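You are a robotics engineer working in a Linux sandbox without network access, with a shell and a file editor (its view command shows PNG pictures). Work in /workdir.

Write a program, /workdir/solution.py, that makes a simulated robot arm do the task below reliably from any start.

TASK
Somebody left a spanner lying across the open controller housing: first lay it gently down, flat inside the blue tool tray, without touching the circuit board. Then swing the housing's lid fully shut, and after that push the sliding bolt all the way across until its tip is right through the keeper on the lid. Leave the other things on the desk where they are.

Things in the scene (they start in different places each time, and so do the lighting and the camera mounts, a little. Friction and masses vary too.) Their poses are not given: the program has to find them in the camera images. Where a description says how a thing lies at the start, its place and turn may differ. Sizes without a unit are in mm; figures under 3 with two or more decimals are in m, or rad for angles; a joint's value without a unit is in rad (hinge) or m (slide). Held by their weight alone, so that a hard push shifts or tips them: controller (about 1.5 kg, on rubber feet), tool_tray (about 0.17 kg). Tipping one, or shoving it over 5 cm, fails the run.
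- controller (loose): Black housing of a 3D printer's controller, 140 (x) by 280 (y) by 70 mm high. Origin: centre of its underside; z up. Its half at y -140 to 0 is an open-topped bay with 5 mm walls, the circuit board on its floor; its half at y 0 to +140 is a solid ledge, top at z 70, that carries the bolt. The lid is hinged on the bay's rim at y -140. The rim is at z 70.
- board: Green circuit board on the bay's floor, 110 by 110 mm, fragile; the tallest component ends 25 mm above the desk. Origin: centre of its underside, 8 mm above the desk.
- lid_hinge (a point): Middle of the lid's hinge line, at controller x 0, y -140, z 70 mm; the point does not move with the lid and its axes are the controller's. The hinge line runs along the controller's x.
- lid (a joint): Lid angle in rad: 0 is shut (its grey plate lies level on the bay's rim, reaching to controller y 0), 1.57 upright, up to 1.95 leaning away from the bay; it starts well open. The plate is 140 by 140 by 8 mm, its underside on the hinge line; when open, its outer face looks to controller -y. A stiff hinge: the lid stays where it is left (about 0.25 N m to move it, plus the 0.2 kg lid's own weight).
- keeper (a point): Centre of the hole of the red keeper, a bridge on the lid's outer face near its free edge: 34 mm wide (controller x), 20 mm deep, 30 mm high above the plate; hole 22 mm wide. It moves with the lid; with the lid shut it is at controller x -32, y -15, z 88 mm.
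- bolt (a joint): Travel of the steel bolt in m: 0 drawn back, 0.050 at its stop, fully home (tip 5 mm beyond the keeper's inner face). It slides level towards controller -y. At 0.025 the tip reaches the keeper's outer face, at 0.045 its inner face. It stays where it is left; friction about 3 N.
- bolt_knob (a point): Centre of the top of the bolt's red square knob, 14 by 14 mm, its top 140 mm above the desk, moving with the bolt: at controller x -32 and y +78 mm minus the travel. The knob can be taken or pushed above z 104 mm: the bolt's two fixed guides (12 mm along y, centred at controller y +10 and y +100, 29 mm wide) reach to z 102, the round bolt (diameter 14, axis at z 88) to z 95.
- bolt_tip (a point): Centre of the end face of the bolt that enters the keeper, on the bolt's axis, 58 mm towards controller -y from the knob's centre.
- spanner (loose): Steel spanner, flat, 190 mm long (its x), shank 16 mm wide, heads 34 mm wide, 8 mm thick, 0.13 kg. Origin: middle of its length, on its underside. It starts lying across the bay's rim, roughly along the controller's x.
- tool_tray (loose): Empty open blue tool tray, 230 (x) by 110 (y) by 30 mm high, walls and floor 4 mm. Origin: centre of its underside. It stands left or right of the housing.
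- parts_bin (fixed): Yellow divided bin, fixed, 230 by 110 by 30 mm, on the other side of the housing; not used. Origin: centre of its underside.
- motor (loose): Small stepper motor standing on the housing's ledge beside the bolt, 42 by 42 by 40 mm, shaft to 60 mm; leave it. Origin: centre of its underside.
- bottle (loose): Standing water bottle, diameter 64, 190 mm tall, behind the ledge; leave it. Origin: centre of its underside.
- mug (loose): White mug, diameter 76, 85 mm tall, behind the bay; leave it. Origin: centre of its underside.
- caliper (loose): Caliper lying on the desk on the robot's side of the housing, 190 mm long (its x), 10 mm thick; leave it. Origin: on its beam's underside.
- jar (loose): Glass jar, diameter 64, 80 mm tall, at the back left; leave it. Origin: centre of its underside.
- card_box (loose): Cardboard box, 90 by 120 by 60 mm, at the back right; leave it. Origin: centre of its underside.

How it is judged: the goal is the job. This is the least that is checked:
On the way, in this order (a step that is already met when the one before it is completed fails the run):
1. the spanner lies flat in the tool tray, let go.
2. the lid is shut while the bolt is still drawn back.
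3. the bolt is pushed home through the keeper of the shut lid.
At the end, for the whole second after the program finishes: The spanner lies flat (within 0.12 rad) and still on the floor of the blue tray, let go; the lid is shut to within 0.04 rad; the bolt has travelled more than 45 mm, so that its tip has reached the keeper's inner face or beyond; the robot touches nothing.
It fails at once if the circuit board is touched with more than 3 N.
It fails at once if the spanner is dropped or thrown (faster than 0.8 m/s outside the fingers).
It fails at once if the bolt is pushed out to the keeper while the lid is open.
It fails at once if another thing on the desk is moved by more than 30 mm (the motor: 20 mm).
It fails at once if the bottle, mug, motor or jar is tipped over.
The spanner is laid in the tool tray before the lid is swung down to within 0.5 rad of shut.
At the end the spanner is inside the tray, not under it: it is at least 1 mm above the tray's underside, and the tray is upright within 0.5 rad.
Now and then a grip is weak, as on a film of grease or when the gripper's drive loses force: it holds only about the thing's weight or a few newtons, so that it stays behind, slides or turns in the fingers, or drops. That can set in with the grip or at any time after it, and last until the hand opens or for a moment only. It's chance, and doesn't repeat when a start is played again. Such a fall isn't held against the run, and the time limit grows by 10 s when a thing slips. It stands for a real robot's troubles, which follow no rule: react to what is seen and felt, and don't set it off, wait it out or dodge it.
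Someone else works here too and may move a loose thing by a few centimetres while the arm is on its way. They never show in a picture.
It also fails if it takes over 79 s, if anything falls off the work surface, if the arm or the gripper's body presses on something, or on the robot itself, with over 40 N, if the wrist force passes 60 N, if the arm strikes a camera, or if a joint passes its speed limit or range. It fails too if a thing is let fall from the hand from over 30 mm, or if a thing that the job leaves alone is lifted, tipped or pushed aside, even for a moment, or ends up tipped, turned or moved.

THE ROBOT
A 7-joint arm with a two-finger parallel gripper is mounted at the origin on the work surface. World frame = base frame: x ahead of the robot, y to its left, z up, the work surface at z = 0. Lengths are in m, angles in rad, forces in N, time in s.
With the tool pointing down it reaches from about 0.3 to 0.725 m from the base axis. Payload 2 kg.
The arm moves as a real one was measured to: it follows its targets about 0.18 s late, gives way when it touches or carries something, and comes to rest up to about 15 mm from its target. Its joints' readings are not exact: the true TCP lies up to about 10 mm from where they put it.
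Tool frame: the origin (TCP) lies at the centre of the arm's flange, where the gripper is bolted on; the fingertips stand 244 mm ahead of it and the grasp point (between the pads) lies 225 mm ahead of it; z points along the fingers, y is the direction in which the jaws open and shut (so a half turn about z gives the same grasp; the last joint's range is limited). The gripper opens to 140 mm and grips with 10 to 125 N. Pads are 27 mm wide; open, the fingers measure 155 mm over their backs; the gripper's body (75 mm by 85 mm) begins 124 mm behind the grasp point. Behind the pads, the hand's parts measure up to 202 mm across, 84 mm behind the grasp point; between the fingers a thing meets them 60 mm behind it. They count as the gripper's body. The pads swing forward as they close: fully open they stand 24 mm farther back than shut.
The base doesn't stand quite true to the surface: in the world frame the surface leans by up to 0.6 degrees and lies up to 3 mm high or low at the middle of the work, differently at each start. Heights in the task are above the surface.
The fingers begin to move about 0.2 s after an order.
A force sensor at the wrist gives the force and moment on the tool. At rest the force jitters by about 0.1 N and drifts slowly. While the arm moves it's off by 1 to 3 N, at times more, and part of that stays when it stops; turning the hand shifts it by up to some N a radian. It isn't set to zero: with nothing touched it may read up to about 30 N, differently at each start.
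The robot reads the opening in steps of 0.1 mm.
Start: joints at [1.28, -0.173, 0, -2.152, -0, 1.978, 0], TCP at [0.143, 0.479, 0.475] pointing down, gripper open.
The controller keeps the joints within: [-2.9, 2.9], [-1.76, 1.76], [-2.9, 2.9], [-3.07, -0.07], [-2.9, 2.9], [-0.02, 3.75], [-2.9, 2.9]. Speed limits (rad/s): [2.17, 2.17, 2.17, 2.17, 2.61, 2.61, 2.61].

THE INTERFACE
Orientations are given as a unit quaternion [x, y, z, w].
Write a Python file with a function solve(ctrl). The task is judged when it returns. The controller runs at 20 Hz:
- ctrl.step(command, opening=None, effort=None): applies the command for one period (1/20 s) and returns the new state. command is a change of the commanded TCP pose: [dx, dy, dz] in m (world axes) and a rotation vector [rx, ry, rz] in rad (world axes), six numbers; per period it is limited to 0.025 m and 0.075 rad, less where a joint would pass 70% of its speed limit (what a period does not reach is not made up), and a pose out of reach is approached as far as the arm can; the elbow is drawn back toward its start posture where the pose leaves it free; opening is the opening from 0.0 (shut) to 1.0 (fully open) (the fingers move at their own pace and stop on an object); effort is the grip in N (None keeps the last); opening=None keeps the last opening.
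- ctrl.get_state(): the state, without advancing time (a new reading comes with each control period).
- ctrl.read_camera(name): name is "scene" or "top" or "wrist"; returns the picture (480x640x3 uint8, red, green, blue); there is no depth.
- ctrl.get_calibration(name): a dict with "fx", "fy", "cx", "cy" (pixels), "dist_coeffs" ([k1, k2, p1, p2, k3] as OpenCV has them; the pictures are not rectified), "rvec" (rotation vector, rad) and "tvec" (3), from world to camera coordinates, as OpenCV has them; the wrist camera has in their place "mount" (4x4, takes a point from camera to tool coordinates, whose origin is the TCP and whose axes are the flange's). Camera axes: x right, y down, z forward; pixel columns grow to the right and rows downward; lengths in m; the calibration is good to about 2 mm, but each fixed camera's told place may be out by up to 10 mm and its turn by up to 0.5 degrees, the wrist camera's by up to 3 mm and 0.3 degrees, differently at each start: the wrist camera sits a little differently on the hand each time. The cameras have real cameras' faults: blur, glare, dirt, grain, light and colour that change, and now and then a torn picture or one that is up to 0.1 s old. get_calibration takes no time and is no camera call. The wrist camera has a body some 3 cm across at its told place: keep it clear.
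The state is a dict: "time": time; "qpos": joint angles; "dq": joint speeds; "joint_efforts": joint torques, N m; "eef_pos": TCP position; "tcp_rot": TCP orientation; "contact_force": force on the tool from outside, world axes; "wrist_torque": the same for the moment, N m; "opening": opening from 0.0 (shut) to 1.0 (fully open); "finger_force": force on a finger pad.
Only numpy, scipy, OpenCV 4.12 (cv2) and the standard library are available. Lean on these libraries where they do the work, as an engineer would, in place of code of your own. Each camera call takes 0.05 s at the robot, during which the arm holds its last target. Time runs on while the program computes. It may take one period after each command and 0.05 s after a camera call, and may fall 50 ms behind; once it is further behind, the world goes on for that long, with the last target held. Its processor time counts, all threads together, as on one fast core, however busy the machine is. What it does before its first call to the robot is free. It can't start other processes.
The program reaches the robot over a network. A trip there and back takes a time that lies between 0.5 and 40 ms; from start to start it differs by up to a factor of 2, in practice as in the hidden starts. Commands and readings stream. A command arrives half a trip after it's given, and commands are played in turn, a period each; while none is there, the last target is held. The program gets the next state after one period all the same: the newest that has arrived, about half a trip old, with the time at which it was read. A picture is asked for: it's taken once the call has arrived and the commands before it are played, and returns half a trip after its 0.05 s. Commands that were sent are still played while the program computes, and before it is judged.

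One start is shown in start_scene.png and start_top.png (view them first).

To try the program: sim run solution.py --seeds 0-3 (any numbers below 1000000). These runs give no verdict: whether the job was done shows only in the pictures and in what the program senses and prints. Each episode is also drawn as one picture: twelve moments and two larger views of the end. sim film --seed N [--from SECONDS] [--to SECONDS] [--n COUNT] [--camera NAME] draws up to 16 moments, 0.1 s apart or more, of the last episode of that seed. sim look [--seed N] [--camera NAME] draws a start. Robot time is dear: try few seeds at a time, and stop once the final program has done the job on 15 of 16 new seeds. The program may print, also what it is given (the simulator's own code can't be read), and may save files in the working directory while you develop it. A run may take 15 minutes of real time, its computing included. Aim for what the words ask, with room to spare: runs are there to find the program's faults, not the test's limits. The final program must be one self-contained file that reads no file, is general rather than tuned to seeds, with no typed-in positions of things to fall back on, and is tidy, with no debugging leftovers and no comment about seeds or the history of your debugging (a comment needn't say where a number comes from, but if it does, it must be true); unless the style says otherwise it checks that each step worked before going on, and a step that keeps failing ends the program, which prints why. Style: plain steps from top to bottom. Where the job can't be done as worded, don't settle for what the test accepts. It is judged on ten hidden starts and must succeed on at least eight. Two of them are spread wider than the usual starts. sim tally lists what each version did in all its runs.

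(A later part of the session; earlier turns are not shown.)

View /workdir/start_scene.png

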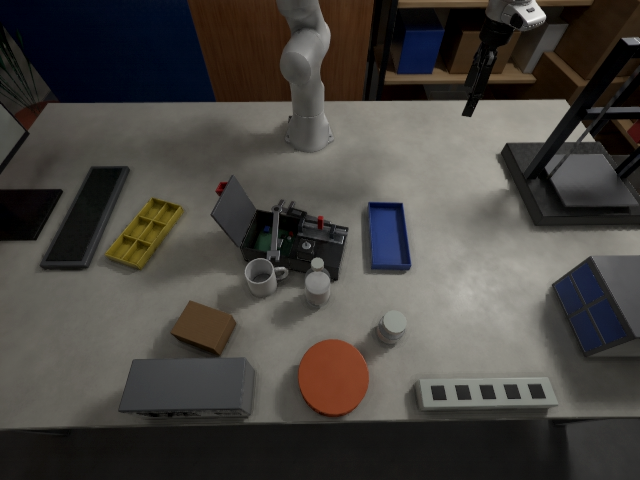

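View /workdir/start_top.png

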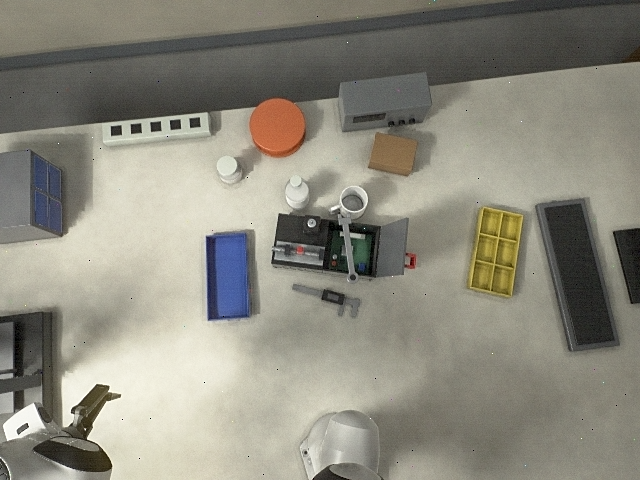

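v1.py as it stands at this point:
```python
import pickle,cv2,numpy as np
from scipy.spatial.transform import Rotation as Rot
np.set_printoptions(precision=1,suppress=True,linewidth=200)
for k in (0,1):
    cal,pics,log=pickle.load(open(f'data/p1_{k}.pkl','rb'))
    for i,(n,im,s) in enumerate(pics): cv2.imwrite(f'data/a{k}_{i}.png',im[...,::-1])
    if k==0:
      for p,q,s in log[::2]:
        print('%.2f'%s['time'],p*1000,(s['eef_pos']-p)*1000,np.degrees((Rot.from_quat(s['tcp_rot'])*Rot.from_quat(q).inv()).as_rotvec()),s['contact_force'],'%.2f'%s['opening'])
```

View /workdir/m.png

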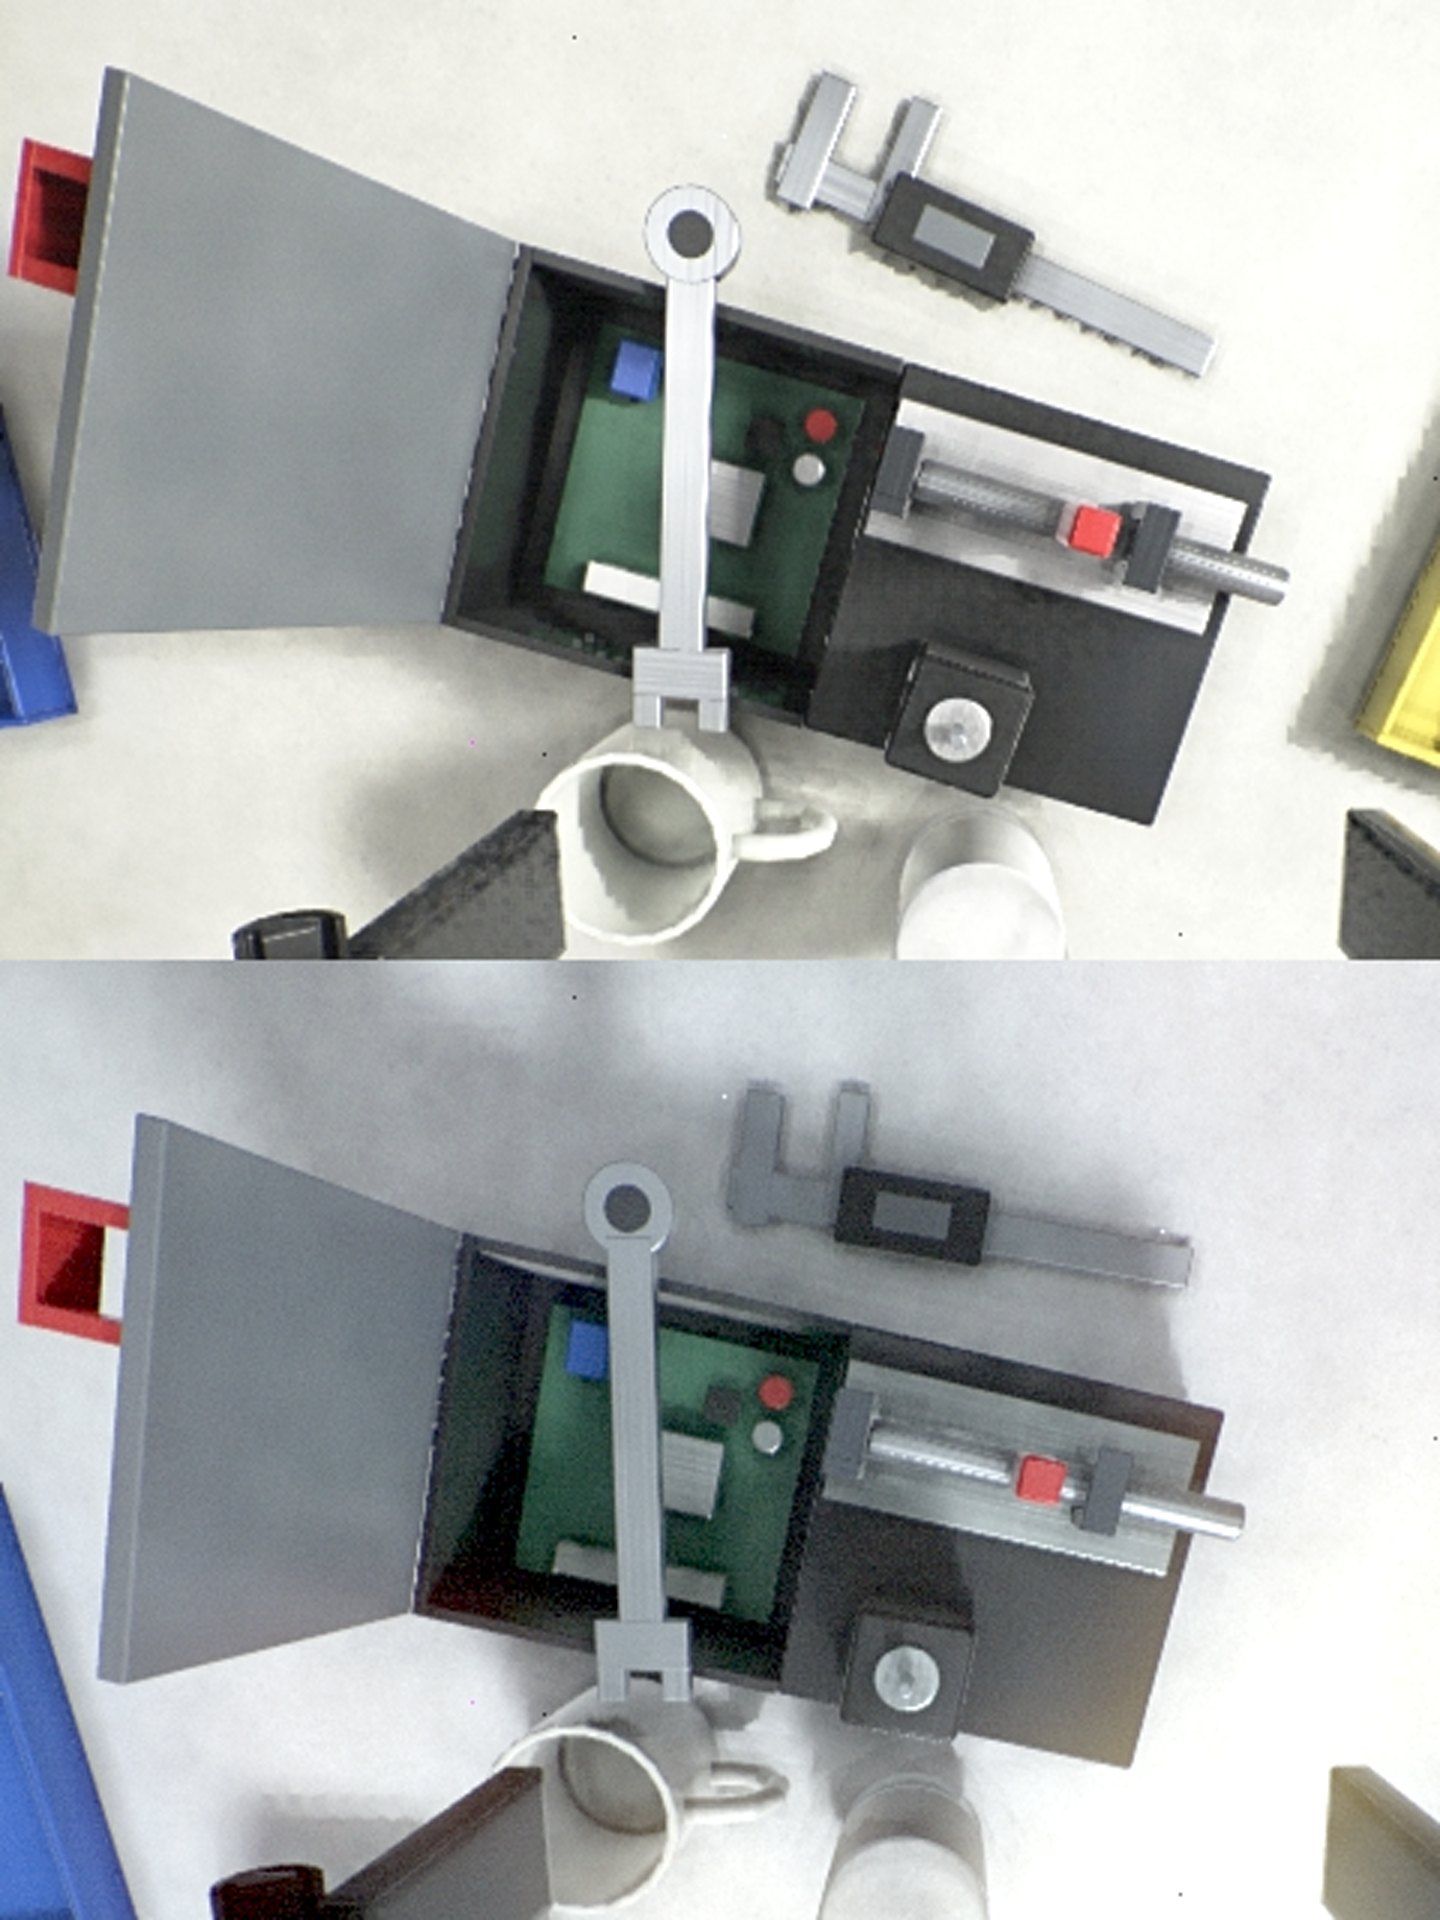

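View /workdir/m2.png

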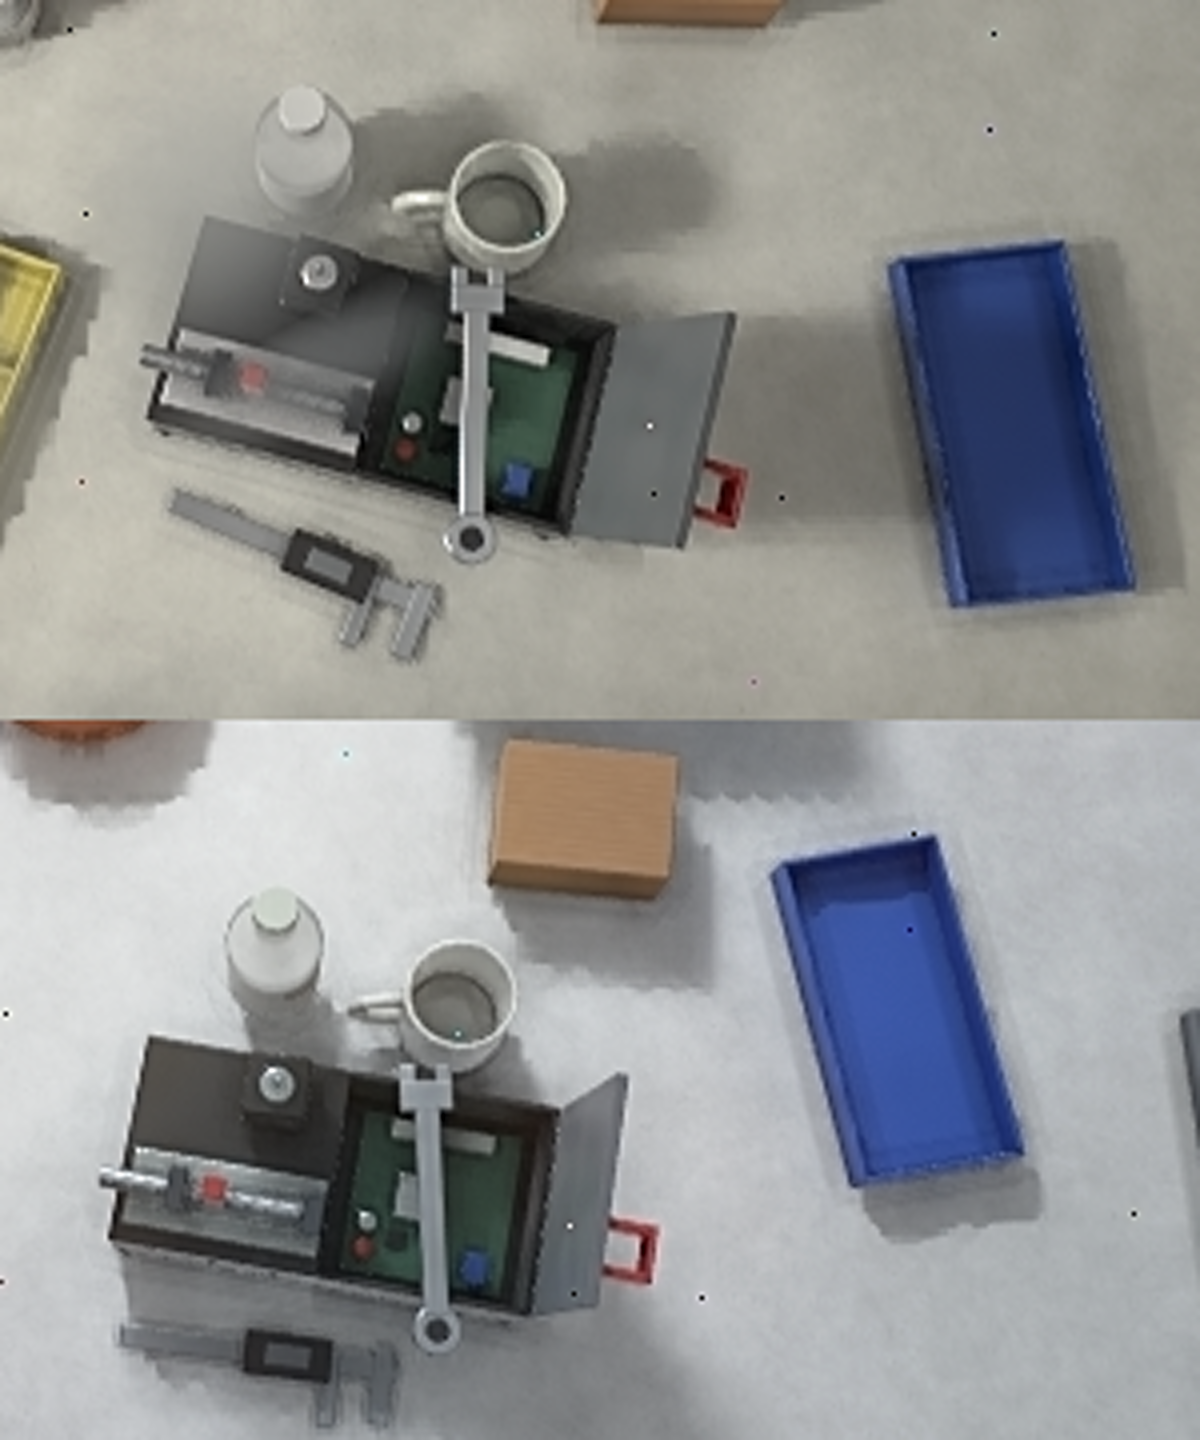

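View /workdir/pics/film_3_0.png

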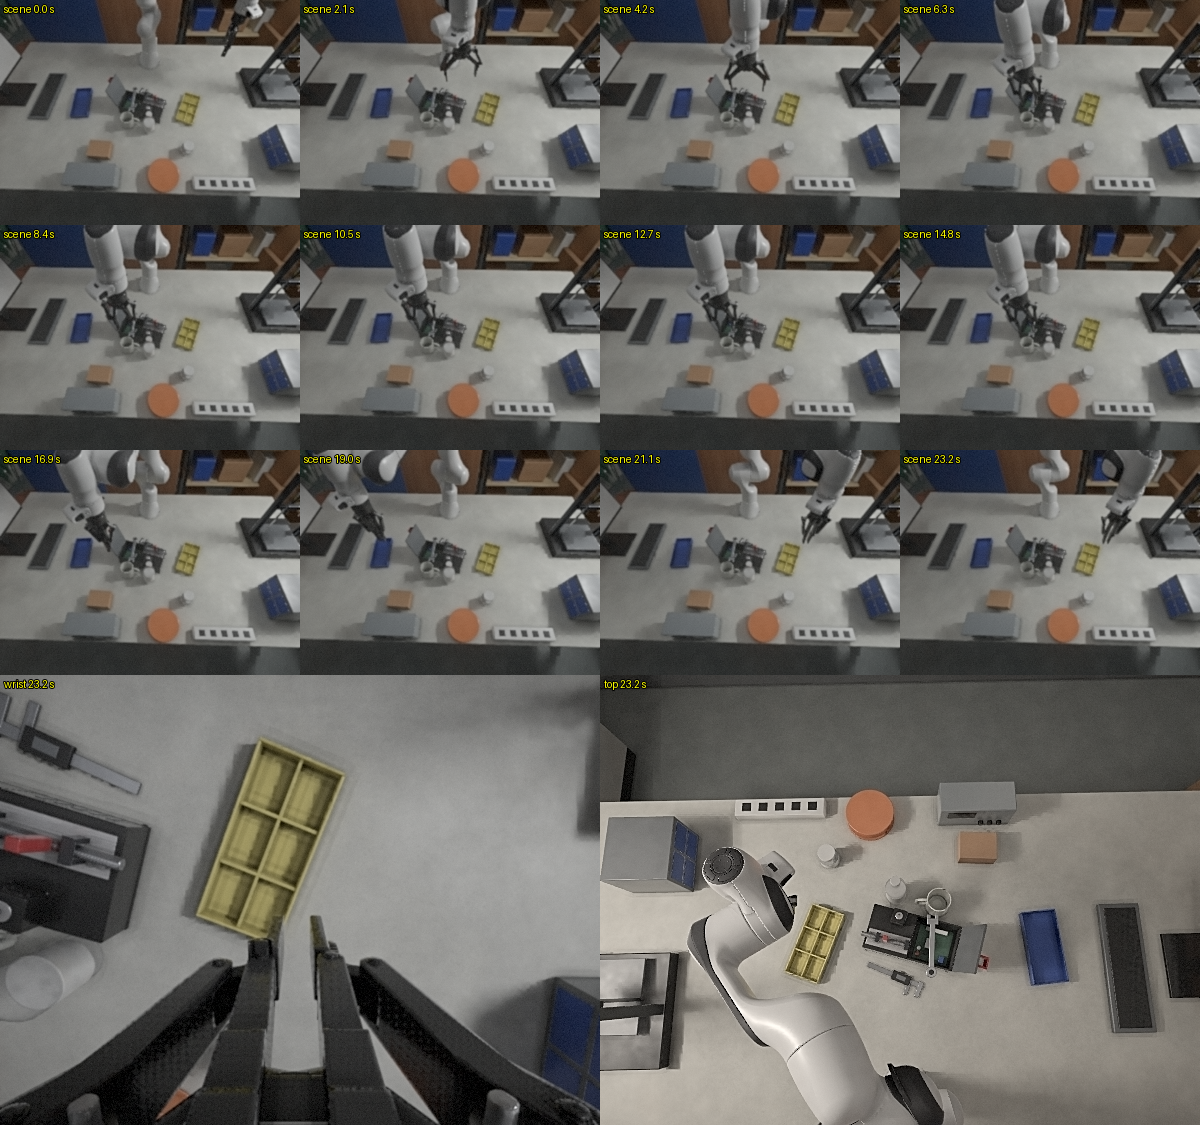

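```bash
cd /workdir; cat > v2.py <<'E'
import pickle,cv2,numpy as np
from scipy.spatial.transform import Rotation as Rot
cal,pics,log=pickle.load(open('data/p1_0.pkl','rb'))
n,im,s=pics[2]; c=cal['wrist']
K=np.array([[c['fx'],0,c['cx']],[0,c['fy'],c['cy']],[0,0,1]])
T=np.eye(4);T[:3,:3]=Rot.from_quat(s['tcp_rot']).as_matrix();T[:3,3]=s['eef_pos'];T=T@c['mount']
def back(uv,z):
    d=cv2.undistortPoints(np.array(uv,float).reshape(-1,1,2),K,c['dist_coeffs'])[:,0]
    d=np.c_[d,np.ones(len(d))]@T[:3,:3].T
    return T[:3,3]+d*((z-T[2,3])/d[:,2])[:,None]
uv=(np.array([[522,243],[1270,474],[1152,826],[443,622]])+.5)/3-.5
for z in (.065,.07,.075,.08):
    P=back(uv,z); print(z,np.linalg.norm(P-np.roll(P,1,0),axis=1), P.mean(0))
def rect(o,yaw,z,ext,res=.00025):
    xs=np.arange(-ext[0],ext[0],res); ys=np.arange(-ext[1],ext[1],res)
    X,Y=np.meshgrid(xs,ys,indexing='ij')
    P=np.stack([o[0]+X*np.cos(yaw)-Y*np.sin(yaw),o[1]+X*np.sin(yaw)+Y*np.cos(yaw),z+0*X],-1).reshape(-1,3)
    Ti=np.linalg.inv(T)
    u=cv2.projectPoints(P,cv2.Rodrigues(Ti[:3,:3])[0],Ti[:3,3],K,c['dist_coeffs'])[0].reshape(*X.shape,2).astype('f4')
    r=cv2.remap(im[...,::-1].copy(),u[...,0],u[...,1],cv2.INTER_CUBIC)
    for k in range(0,r.shape[0],40): r[k,::4]=(0,0,255)
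    for k in range(0,r.shape[1],40): r[::4,k]=(0,0,255)
    return r
P=back(uv,.07); d=P[1]+P[2]-P[0]-P[3]; yaw=np.arctan2(d[1],d[0])-np.pi/2; print(yaw)
a=rect(P.mean(0),yaw,.072,(.11,.16))
Q=back((np.array([[692,185],[680,730]])+.5)/3-.5,.078); d=Q[1]-Q[0]; print(np.linalg.norm(d))
b=rect(Q.mean(0),np.arctan2(d[1],d[0]),.078,(.11,.03))
cv2.imwrite('m.png',np.hstack([a,b]))
E
python3 v2.py
```

View /workdir/m.png

```text
0.065 [0.1440645  0.28541853 0.1420325  0.28756942] [ 0.4584145  -0.04575465  0.065     ]
0.07 [0.14243518 0.28219054 0.14042615 0.2843171 ] [ 0.45808169 -0.04519289  0.07      ]
0.075 [0.14080585 0.27896254 0.13881981 0.28106478] [ 0.45774889 -0.04463113  0.075     ]
0.08 [0.13917653 0.27573454 0.13721347 0.27781245] [ 0.45741608 -0.04406937  0.08      ]
-0.29359714768937706
0.19408750948212178
```

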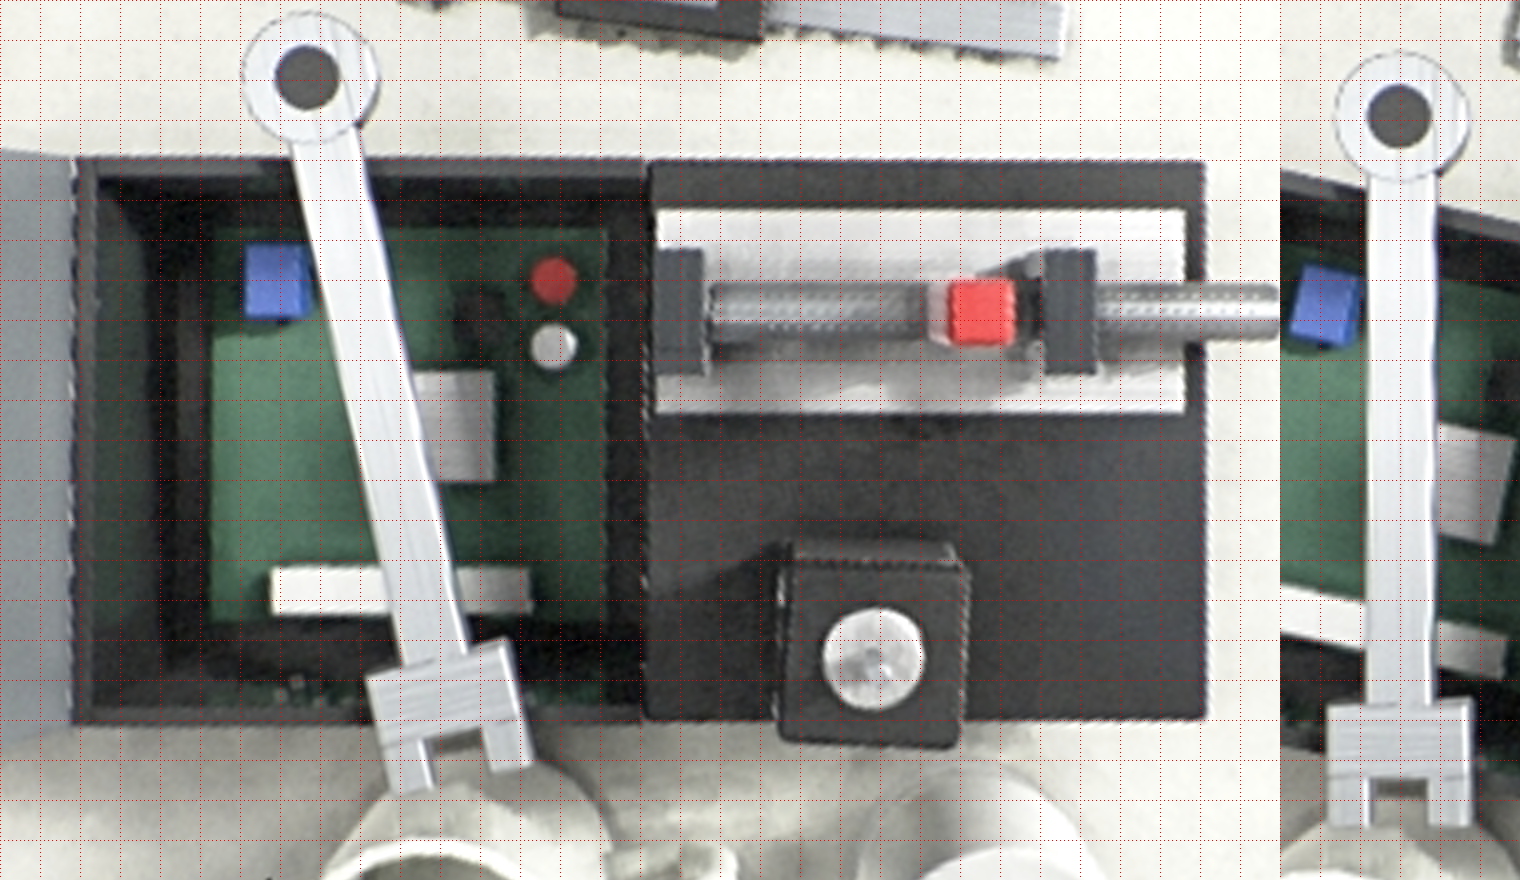

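```bash
cd /workdir; cat > part_vision.py <<'E'
"""Lay the spanner in the blue tray, shut the housing's lid and push the bolt home.

Things are found by fitting their known outlines to the edges in the pictures: roughly
in the top camera, then exactly in the wrist camera. Heights and end stops are felt
with the wrist force sensor. Lengths are in m, angles in rad, forces in N.
"""
from collections import deque

import cv2
import numpy as np
from numpy.lib.stride_tricks import sliding_window_view
from scipy.optimize import least_squares
from scipy.spatial.transform import Rotation

cv2.setNumThreads(1)

UP = np.array([0.0, 0.0, 1.0])

# The things, in their own frames.
RIM_Z = 0.070
HINGE = np.array([0.0, -0.140, RIM_Z])
LID_LENGTH, LID_THICKNESS = 0.140, 0.008
BOLT_X, BOLT_STROKE = -0.032, 0.050
KNOB_Y, KNOB_HALF, KNOB_TOP = 0.078, 0.007, 0.140
SPANNER_THICKNESS, SHANK_WIDTH = 0.008, 0.016
TRAY_HEIGHT, TRAY_FLOOR = 0.030, 0.004

# The hand.
TIP = np.array([0.0, 0.0, 0.244])
FULL_OPENING = 0.140


class Failure(Exception):
    """A step that cannot be completed."""


# ---------------------------------------------------------------- shapes
# A pose is [x, y, z, yaw, pitch, roll]; the housing's goes on with [lid, bolt].
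# A shape is an array of edge samples: point, tangent and the normals of the two faces.

def turn_of(pose):
    return Rotation.from_euler("ZYX", pose[3:6])


def to_world(pose, points):
    return turn_of(pose).apply(points) + pose[:3]


def to_local(pose, points):
    return turn_of(pose).inv().apply(points - pose[:3])


def moved(shape, turn, shift):
    out = shape @ turn.as_matrix().T
    out[:, 0] += shift
    return out


def placed(shape, pose):
    return moved(shape, turn_of(pose), pose[:3])


def prism(outline, bottom, top, spacing):
    """Edge samples of an upright prism whose outline runs anticlockwise."""
    corners = np.c_[outline, np.zeros(len(outline))]
    sides = np.roll(corners, -1, axis=0) - corners
    lengths = np.linalg.norm(sides, axis=1)
    tangents = sides / lengths[:, None]
    normals = np.cross(tangents, UP)
    samples = []
    for i, corner in enumerate(corners):
        count = max(1, round(lengths[i] / spacing))
        for share in (np.arange(count) + 0.5) / count:
            point = corner + share * sides[i]
            samples.append([point + top * UP, tangents[i], normals[i], UP])
            samples.append([point + bottom * UP, tangents[i], normals[i], -UP])
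        for z in np.arange(bottom + spacing, top - spacing / 2, spacing):
            samples.append([corner + z * UP, UP, normals[i], normals[i - 1]])
    return np.array(samples)


def box(x0, x1, y0, y1, z0, z1, spacing):
    return prism([(x0, y0), (x1, y0), (x1, y1), (x0, y1)], z0, z1, spacing)


def arc(x, radius, start, stop, count):
    angles = np.linspace(start, stop, count, endpoint=False)
    return np.c_[x + radius * np.cos(angles), radius * np.sin(angles)]


BODY = box(-0.070, 0.070, -0.140, 0.140, 0.0, RIM_Z, 0.007)
BOLT_PLATE = box(-0.057, -0.007, 0.004, 0.136, 0.073, 0.073, 0.007)
KNOB = box(BOLT_X - KNOB_HALF, BOLT_X + KNOB_HALF, KNOB_Y - KNOB_HALF, KNOB_Y + KNOB_HALF,
           0.100, KNOB_TOP, 0.003)
LID = np.concatenate([box(-0.070, 0.070, 0.0, LID_LENGTH, 0.0, LID_THICKNESS, 0.007),
                      box(-0.049, -0.015, 0.115, 0.135, LID_THICKNESS, 0.038, 0.004)])
KEEPER_ROOF = np.array([[x, y, 0.036] for x in (-0.044, -0.032, -0.020) for y in (0.120, 0.130)])
TRAY = box(-0.115, 0.115, -0.055, 0.055, 0.0, TRAY_HEIGHT, 0.005)
JAW_SIDE = np.array([(0.065, -0.008), (0.065, -0.017), (0.095, -0.017), (0.095, -0.007),
                     (0.083, -0.007)])
SPANNER = np.concatenate([
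    prism(np.r_[arc(-0.079, 0.016, np.pi / 6, 11 * np.pi / 6, 16), [(-0.065, -0.008)],
                JAW_SIDE, JAW_SIDE[::-1] * (1, -1)], 0.0, SPANNER_THICKNESS, 0.005),
    prism(arc(-0.079, 0.008, 0.0, 2 * np.pi, 20), SPANNER_THICKNESS, SPANNER_THICKNESS, 0.005)])


def lid_shape(pose):
    return placed(moved(LID, Rotation.from_euler("x", pose[6]), HINGE), pose)


def knob_shape(pose):
    return placed(moved(KNOB, Rotation.identity(), (0.0, -pose[7], 0.0)), pose)


def housing_shape(pose):
    return np.concatenate([placed(BODY, pose), placed(BOLT_PLATE, pose),
                           lid_shape(pose), knob_shape(pose)])


def tray_shape(pose):
    return placed(TRAY, pose)


def spanner_shape(pose):
    return placed(SPANNER, pose)


# ---------------------------------------------------------------- pictures

def sample(image, pixels):
    """Interpolate an image at an array of (column, row) pairs."""
    grid = pixels.astype(np.float32).reshape(len(pixels), -1, 2)
    values = cv2.remap(image, grid, None, cv2.INTER_LINEAR)
    return values.reshape(pixels.shape[:-1] + image.shape[2:])


def gradient(image):
    """Relative contrast per pixel, from the colour channel that changes most."""
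    image = cv2.GaussianBlur(image, (0, 0), 0.8)
    level = 8 * (cv2.blur(image, (7, 7)) + 12)
    gx, gy = (np.atleast_3d(cv2.Sobel(image, cv2.CV_32F, *order) / level)
              for order in ((1, 0), (0, 1)))
    best = (gx * gx + gy * gy).argmax(axis=2)[..., None]
    return np.dstack([np.take_along_axis(g, best, axis=2) for g in (gx, gy)])


def edge_strength(grad, normals):
    """From 0 to 1: how clearly the gradients show an edge with these normals."""
    size = np.hypot(grad[..., 0], grad[..., 1]) + 1e-6
    cosine = (grad[..., 0] * normals[..., 0] + grad[..., 1] * normals[..., 1]) / size
    return size ** 2 / (size ** 2 + 0.02 ** 2) * (cosine ** 2) ** 4


class View:
    """An undistorted picture, its camera's pose, and which of its pixels show the desk."""

    def __init__(self, image, matrix, world_to_camera, clear):
        self.image = image.astype(np.float32)
        self.projection = matrix @ world_to_camera[:3]
        self.eye = np.linalg.inv(world_to_camera)[:3, 3]
        self.clear = clear.astype(np.float32)
        self.grad = None

    def tint(self, channel):
        """From 0 to 1: how far one colour channel stands out above the others."""
        planes = list(cv2.split(cv2.blur(self.image, (3, 3))))
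        own = planes.pop(channel)
        return np.clip((own - np.maximum(*planes)) / (own + 10), 0, 1)

    def blue_only(self):
        """The same view, showing nothing but how blue each pixel is."""
        view = View.__new__(View)
        view.__dict__.update(self.__dict__, grad=None,
                             image=100 + 300 * np.clip(self.tint(2), 0.1, 0.4))
        return view

    def project(self, points):
        p = points @ self.projection[:, :3].T + self.projection[:, 3]
        return p[..., :2] / p[..., 2:]

    def plane(self, z):
        """Homography from world (x, y) at height z to pixels."""
        return np.c_[self.projection[:, :2], self.projection[:, 2:] @ (z, 1.0)]

    def outline(self, shape):
        """Indices, pixels and picture normals of the samples on the shape's visible outline."""
        facing = np.einsum("nkj,nj->nk", shape[:, 2:], self.eye - shape[:, 0]) > 0
        pixels = self.project(shape[:, 0])
        index = np.flatnonzero((facing[:, 0] != facing[:, 1]) & (sample(self.clear, pixels) > 0.9))
        along = self.project(shape[index, 0] + 0.001 * shape[index, 1]) - pixels[index]
        normals = along[:, ::-1] * (1, -1) / np.linalg.norm(along, axis=1, keepdims=True)
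        return index, pixels[index], normals

    def gradient_at(self, pixels):
        if self.grad is None:
            self.grad = gradient(self.image)
        return sample(self.grad, pixels)

    def support(self, shape):
        """From 0 to 1: how much of the shape's outline the picture confirms."""
        index, pixels, normals = self.outline(shape)
        if len(index) < len(shape) / 10:
            return 0.0
        return float(edge_strength(self.gradient_at(pixels), normals).mean())

    def nearest_edges(self, shape, reach):
        """For each outline sample, the best edge within `reach` pixels along its normal."""
        index, pixels, normals = self.outline(shape)
        if not len(index):
            return index, pixels, normals, np.zeros(0)
        offsets = np.arange(-reach - 0.25, reach + 0.3, 0.25)
        grad = self.gradient_at(pixels[:, None] + offsets[:, None] * normals[:, None])
        across = cv2.GaussianBlur(np.abs((grad * normals[:, None]).sum(axis=2)), (7, 1), 1.5)
        peak = (across[:, 1:-1] > across[:, :-2]) & (across[:, 1:-1] >= across[:, 2:])
        strength = edge_strength(grad, normals[:, None])[:, 1:-1] * peak
        offsets = offsets[1:-1]
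        best = (strength * across[:, 1:-1] ** 0.25 * np.exp(-(offsets / reach) ** 2)).argmax(axis=1)
        return (index, pixels + offsets[best, None] * normals, normals,
                strength[np.arange(len(index)), best])


# ---------------------------------------------------------------- fitting

def search(view, shape, origin, radius, yaws, count):
    """The best level poses of a shape within `radius` of `origin`, by trying them all."""
    cell, bins = 0.002, 12
    height = np.median(shape[shape[:, 3, 2] > 0.5, 0, 2])
    margin = int(np.linalg.norm(shape[:, 0, :2], axis=1).max() / cell) + 12
    span = int(radius / cell)
    half = span + margin
    grid = np.array([[cell, 0, origin[0] - half * cell], [0, cell, origin[1] - half * cell],
                     [0, 0, 1]])
    to_pixels = view.plane(origin[2] + height) @ grid
    flat, clear = (cv2.warpPerspective(image, to_pixels, (2 * half + 1,) * 2,
                                       flags=cv2.INTER_LINEAR | cv2.WARP_INVERSE_MAP)
                   for image in (cv2.blur(view.image, (2, 2)), view.clear))
    grad = gradient(flat) / 2
    hidden = cv2.erode(clear, np.ones((5, 5))) < 0.9
    maps = []
    for angle in np.arange(bins) * np.pi / bins:
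        strength = edge_strength(grad, np.float32([np.cos(angle), np.sin(angle)]))
        strength[hidden] = 0.2
        maps.append(cv2.GaussianBlur(strength, (0, 0), 0.7))
    windows = sliding_window_view(np.array(maps), (2 * span + 1,) * 2, axis=(1, 2))
    found = []
    for yaw in yaws:
        posed = placed(shape, np.r_[origin, yaw, 0, 0])
        facing = np.einsum("nkj,nj->nk", posed[:, 2:], view.eye - posed[:, 0]) > 0
        posed = posed[(facing[:, 0] != facing[:, 1]) & (np.abs(posed[:, 1, 2]) < 0.5)]
        cells = cv2.perspectiveTransform(view.project(posed[:, 0])[None],
                                         np.linalg.inv(to_pixels))[0]
        column, row = np.clip(np.rint(cells).astype(int) - span, 0, 2 * margin).T
        direction = np.arctan2(posed[:, 1, 1], posed[:, 1, 0]) + np.pi / 2
        score = windows[np.rint(direction / np.pi * bins).astype(int) % bins, row, column].mean(0)
        _, best, _, at = cv2.minMaxLoc(score)
        found.append((best, np.r_[origin[:2] + (np.array(at) - span) * cell, origin[2], yaw, 0, 0]))
    poses = []
    for _, pose in sorted(found, key=lambda item: -item[0]):
        if len(poses) < count and all(np.linalg.norm((pose - other)[:4] * (1, 1, 1, 0.1)) > 0.012
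                                      for other in poses):
            poses.append(pose)
    return poses


def refine(views, shape_at, guess, leeway, reaches=(4, 2.5, 1.5)):
    """Fit a pose to the edges. `leeway` is how far each number may be off; 0 holds it fixed."""
    leeway = np.array(leeway)
    steps = np.diag(leeway)[leeway > 0]
    change = np.zeros(len(steps))
    for reach in reaches:
        pose = guess + change @ steps
        shape = shape_at(pose)
        nudged = np.array([shape_at(pose + 0.001 * step)[:, 0] for step in steps])
        slopes, gaps = [np.eye(len(steps))], [change]
        for view in views:
            index, edges, normals, weight = view.nearest_edges(shape, reach)
            pixels = view.project(shape[index, 0])
            slope = ((view.project(nudged[:, index]) - pixels) * normals).sum(axis=2).T / 0.001
            slopes.append(slope * weight[:, None])
            gaps.append(((pixels - edges) * normals).sum(axis=1) * weight)
        slopes, gaps = np.concatenate(slopes), np.concatenate(gaps)
        change = change + least_squares(lambda d: gaps + slopes @ d, np.zeros(len(steps)),
                                        jac=lambda d: slopes.copy(), loss="soft_l1",
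                                        f_scale=reach / 4, max_nfev=12).x
    pose = guess + change @ steps
    return np.mean([view.support(shape_at(pose)) for view in views]), pose


def best_fit(fits):
    return max(fits, key=lambda fit: fit[0], default=(0.0, None))


def colour_patches(view, channel, threshold, z, smallest):
    """Centres of the patches of a colour, larger than `smallest` m^2, in the arm's reach."""
    mask = cv2.morphologyEx(np.uint8(view.tint(channel) > threshold), cv2.MORPH_OPEN,
                            np.ones((3, 3)))
    mask = cv2.morphologyEx(mask, cv2.MORPH_CLOSE, np.ones((13, 13)))
    patches = []
    for contour in cv2.findContours(mask, cv2.RETR_EXTERNAL, cv2.CHAIN_APPROX_SIMPLE)[0]:
        points = cv2.perspectiveTransform(np.float32(contour), np.linalg.inv(view.plane(z)))
        centre, size, _ = cv2.minAreaRect(points)
        if size[0] * size[1] > smallest and centre[0] > 0.1 and np.hypot(*centre) < 0.9:
            patches.append((size[0] * size[1], np.r_[centre, 0.0]))
    return [centre for _, centre in sorted(patches, key=lambda item: -item[0])[:3]]


def fit_housing(view, origin, radius, yaws):
    """Fit the housing, then its lid and bolt, then all of them together."""
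    body = np.concatenate([BODY, BOLT_PLATE])
    _, pose = best_fit(refine([view], lambda p: placed(body, p), guess,
                              [0.01, 0.01, 0.004, 0.05, 0, 0])
                       for guess in search(view, body, origin, radius, yaws, 2))
    red = np.minimum(view.tint(0) / 0.3, 1)

    def lid_score(angle):
        roof = to_world(pose, Rotation.from_euler("x", angle).apply(KEEPER_ROOF) + HINGE)
        return view.support(lid_shape(np.r_[pose, angle])) + sample(red, view.project(roof)).mean()

    def bolt_score(travel):
        top = to_world(pose, np.array([[BOLT_X, KNOB_Y - travel, KNOB_TOP]]))
        return (view.support(knob_shape(np.r_[pose, 0, travel]))
                + sample(red, view.project(top)).mean())

    guess = np.r_[pose, max(np.arange(0, 2.0, 0.02), key=lid_score),
                  max(np.arange(-0.002, BOLT_STROKE + 0.005, 0.001), key=bolt_score)]
    return refine([view], housing_shape, guess, [0.01, 0.01, 0.004, 0.05, 0.01, 0.01, 0.1, 0.005],
                  (2.5, 1.5))


def fit_tray(view, origin, radius, yaws):
    view = view.blue_only()
    return best_fit(refine([view], tray_shape, guess, [0.01, 0.01, 0.002, 0.05, 0, 0])
                    for guess in search(view, TRAY, origin, radius, yaws, 2))


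def fit_level_spanner(view, origin, radius, yaws):
    return best_fit(refine([view], spanner_shape, guess, [0.01, 0.01, 0.001, 0.05, 0, 0])
                    for guess in search(view, SPANNER, origin, radius, yaws, 3))


def around(yaw, spread, step=0.035):
    return yaw + np.arange(-spread, spread + step / 2, step)


class Camera:
    """One of the robot's cameras."""

    def __init__(self, ctrl, name):
        self.ctrl, self.name = ctrl, name
        self.calibration = c = ctrl.get_calibration(name)
        self.matrix = np.array([[c["fx"], 0, c["cx"]], [0, c["fy"], c["cy"]], [0, 0, 1]])
        self.maps = cv2.initUndistortRectifyMap(self.matrix, np.array(c["dist_coeffs"]), None,
                                                self.matrix, (640, 480), cv2.CV_32FC1)
        self.inside = cv2.erode(cv2.remap(np.ones((480, 640), np.uint8), *self.maps,
                                          cv2.INTER_NEAREST), np.ones((7, 7)), borderValue=0) > 0

    def look(self):
        image = cv2.remap(self.ctrl.read_camera(self.name), *self.maps, cv2.INTER_LINEAR)
        pose, clear = np.eye(4), self.inside
        if self.name == "wrist":
            state = self.ctrl.get_state()
            pose[:3, :3] = Rotation.from_quat(state["tcp_rot"]).as_matrix()
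            pose[:3, 3] = state["eef_pos"]
            pose = np.linalg.inv(pose @ self.calibration["mount"])
            clear = clear & ~self.hand_mask(state["opening"])
        else:
            pose[:3, :3] = Rotation.from_rotvec(self.calibration["rvec"]).as_matrix()
            pose[:3, 3] = self.calibration["tvec"]
        return View(image, self.matrix, pose, clear)

    @staticmethod
    def hand_mask(opening):
        """The part of the wrist picture that the fingers cover."""
        row, column = np.ogrid[:480, :640]
        side, gap = np.abs(column - 320), 120 * opening
        fingers = (side > gap - 10) & (row > 250 + 0.6 * np.maximum(side - gap - 40, 0))
        return fingers | (row > 390)
E
cat > viz.py <<'E'
import pickle,cv2,numpy as np,time,sys,glob
np.set_printoptions(precision=4,suppress=True,linewidth=200)
class Fake:
    def __init__(s,cal): s.cal=cal
    def get_calibration(s,n): return s.cal[n]
    def read_camera(s,n): return s.im
    def get_state(s): return s.st
def mkview(S,cal,pic):
    f=Fake(cal); f.im,f.st=pic[1],pic[2]
    return S.Camera(f,pic[0]).look()
def draw(view,shapes,sc=2,crop=None):
    im=view.image; im=(255*(im/max(np.percentile(im,95),60)).clip(0,1)**.75).astype('u1')[...,::-1].copy()
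    im[view.clear<.5]//=2
    im=cv2.resize(im,None,fx=sc,fy=sc,interpolation=cv2.INTER_CUBIC)
    for sh,col in zip(shapes,[(0,255,0),(0,0,255),(0,255,255),(255,0,255)]*3):
        for u in view.outline(sh)[1]: cv2.circle(im,tuple(np.rint((u+.5)*sc-.5).astype(int).tolist()),1,col,-1)
    if crop: im=im[crop[2]*sc:crop[3]*sc,crop[0]*sc:crop[1]*sc]
    return im
def mont(ims,cols,out='m.png'):
    h=max(i.shape[0] for i in ims); w=max(i.shape[1] for i in ims)
    ims=[cv2.copyMakeBorder(i,0,h-i.shape[0],0,w-i.shape[1],0) for i in ims]
    while len(ims)%cols: ims.append(np.zeros_like(ims[0]))
    cv2.imwrite(out,np.vstack([np.hstack(ims[i:i+cols]) for i in range(0,len(ims),cols)]))
E
cat > t1.py <<'E'
from viz import *
import part_vision as S
ims=[]
for k in (0,1):
    cal,pics,log=pickle.load(open(f'data/p1_{k}.pkl','rb'))
    v=mkview(S,cal,pics[0]); t=time.process_time()
    g=S.colour_patches(v,1,.12,.01,.002); b=S.colour_patches(v,2,.25,.02,.012); print(g,b)
    sh,h=S.best_fit(S.fit_housing(v,c,.11,S.around(0,1.0)) for c in g[:1]); t1=time.process_time()
    st,tr=S.best_fit(S.fit_tray(v,c,.03,S.around(0,1.57)) for c in b)
    print(sh,h,st,tr,t1-t,time.process_time()-t1)
    ims.append(draw(v,[S.housing_shape(h),S.tray_shape(tr)],3,(220,540,130,340)))
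    for i in (2,5,6,7):
        v=mkview(S,cal,pics[i]); t=time.process_time()
        s2,h2=S.fit_housing(v,np.r_[h[:2],0],.06,S.around(h[3],.25)); t1=time.process_time()
        s3,sp=S.fit_level_spanner(v,S.to_world(h2,np.array([0,-.07,.07])),.06,np.r_[S.around(h[3],.8),S.around(h[3]+np.pi,.8)])
        print(i,'%.2f'%s2,h2,'%.2f'%s3,sp,t1-t,time.process_time()-t1)
        shp=[S.housing_shape(h2),S.spanner_shape(sp)]
        if i==7: s4,t4=S.fit_tray(v,np.r_[tr[:2],0],.06,S.around(tr[3],.3)); print(s4,t4); shp.append(S.tray_shape(t4))
        if i in(2,7): ims.append(draw(v,shp,2,(0,480,0,315) if i==2 else (140,640,0,315)))
mont(ims,2)
E
OMP_NUM_THREADS=1 OPENBLAS_NUM_THREADS=1 python3 t1.py
```

View /workdir/m.png

```text
[array([ 0.4384, -0.136 ,  0.    ])] [array([ 0.4196, -0.444 ,  0.    ])]
0.7396190146241317 [ 0.4566 -0.0318 -0.0012 -0.2887 -0.0057  0.0023  1.8908  0.0001] 0.903001560536014 [ 0.4211 -0.4532 -0.0235  0.084   0.      0.    ] 0.271304047 0.07048651100000003
2 0.71 [ 0.4592 -0.0432 -0.001  -0.2974 -0.0129 -0.002   1.9171  0.0026] 0.76 [ 0.4287 -0.1024  0.0754 -0.0792  0.      0.    ] 0.1322118940000001 0.09727757299999995
5 0.74 [ 0.4583 -0.0437  0.0018 -0.2911 -0.02    0.0048 -0.0281  0.0013] 0.88 [ 0.4275 -0.103   0.0712 -0.0785  0.      0.    ] 0.125899714 0.09868336400000022
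6 0.82 [ 0.456  -0.0464  0.0023 -0.2971 -0.0142 -0.0149  1.8858  0.0018] 0.87 [ 0.4262 -0.1014  0.0738 -0.0768  0.      0.    ] 0.131276556 0.09478575899999986
7 0.68 [ 0.451  -0.0465 -0.0031 -0.2919 -0.002  -0.0315  1.8928 -0.002 ] 0.80 [ 0.4227 -0.1017  0.0703 -0.0786  0.      0.    ] 0.13442468499999993 0.09041068200000013
0.8996048254942031 [ 0.4147 -0.4616  0.0031  0.0855  0.      0.    ]
[] [array([ 0.5493, -0.4208,  0.    ])]
0.0 None 0.9185327085813095 [ 0.5527 -0.4284 -0.0202  0.1451  0.      0.    ] 0.009916387000000082 0.08034183800000028
Traceback (most recent call last):
  File "/workdir/t1.py", line 11, in <module>
    ims.append(draw(v,[S.housing_shape(h),S.tray_shape(tr)],3,(220,540,130,340)))
                       ~~~~~~~~~~~~~~~^^^
  File "/workdir/part_vision.py", line 116, in housing_shape
    return np.concatenate([placed(BODY, pose), placed(BOLT_PLATE, pose),
                           ~~~~~~^^^^^^^^^^^^
  File "/workdir/part_vision.py", line 60, in placed
    return moved(shape, turn_of(pose), pose[:3])
                        ~~~~~~~^^^^^^
  File "/workdir/part_vision.py", line 42, in turn_of
    return Rotation.from_euler("ZYX", pose[3:6])
                                      ~~~~^^^^^
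TypeError: 'NoneType' object is not subscriptable
```

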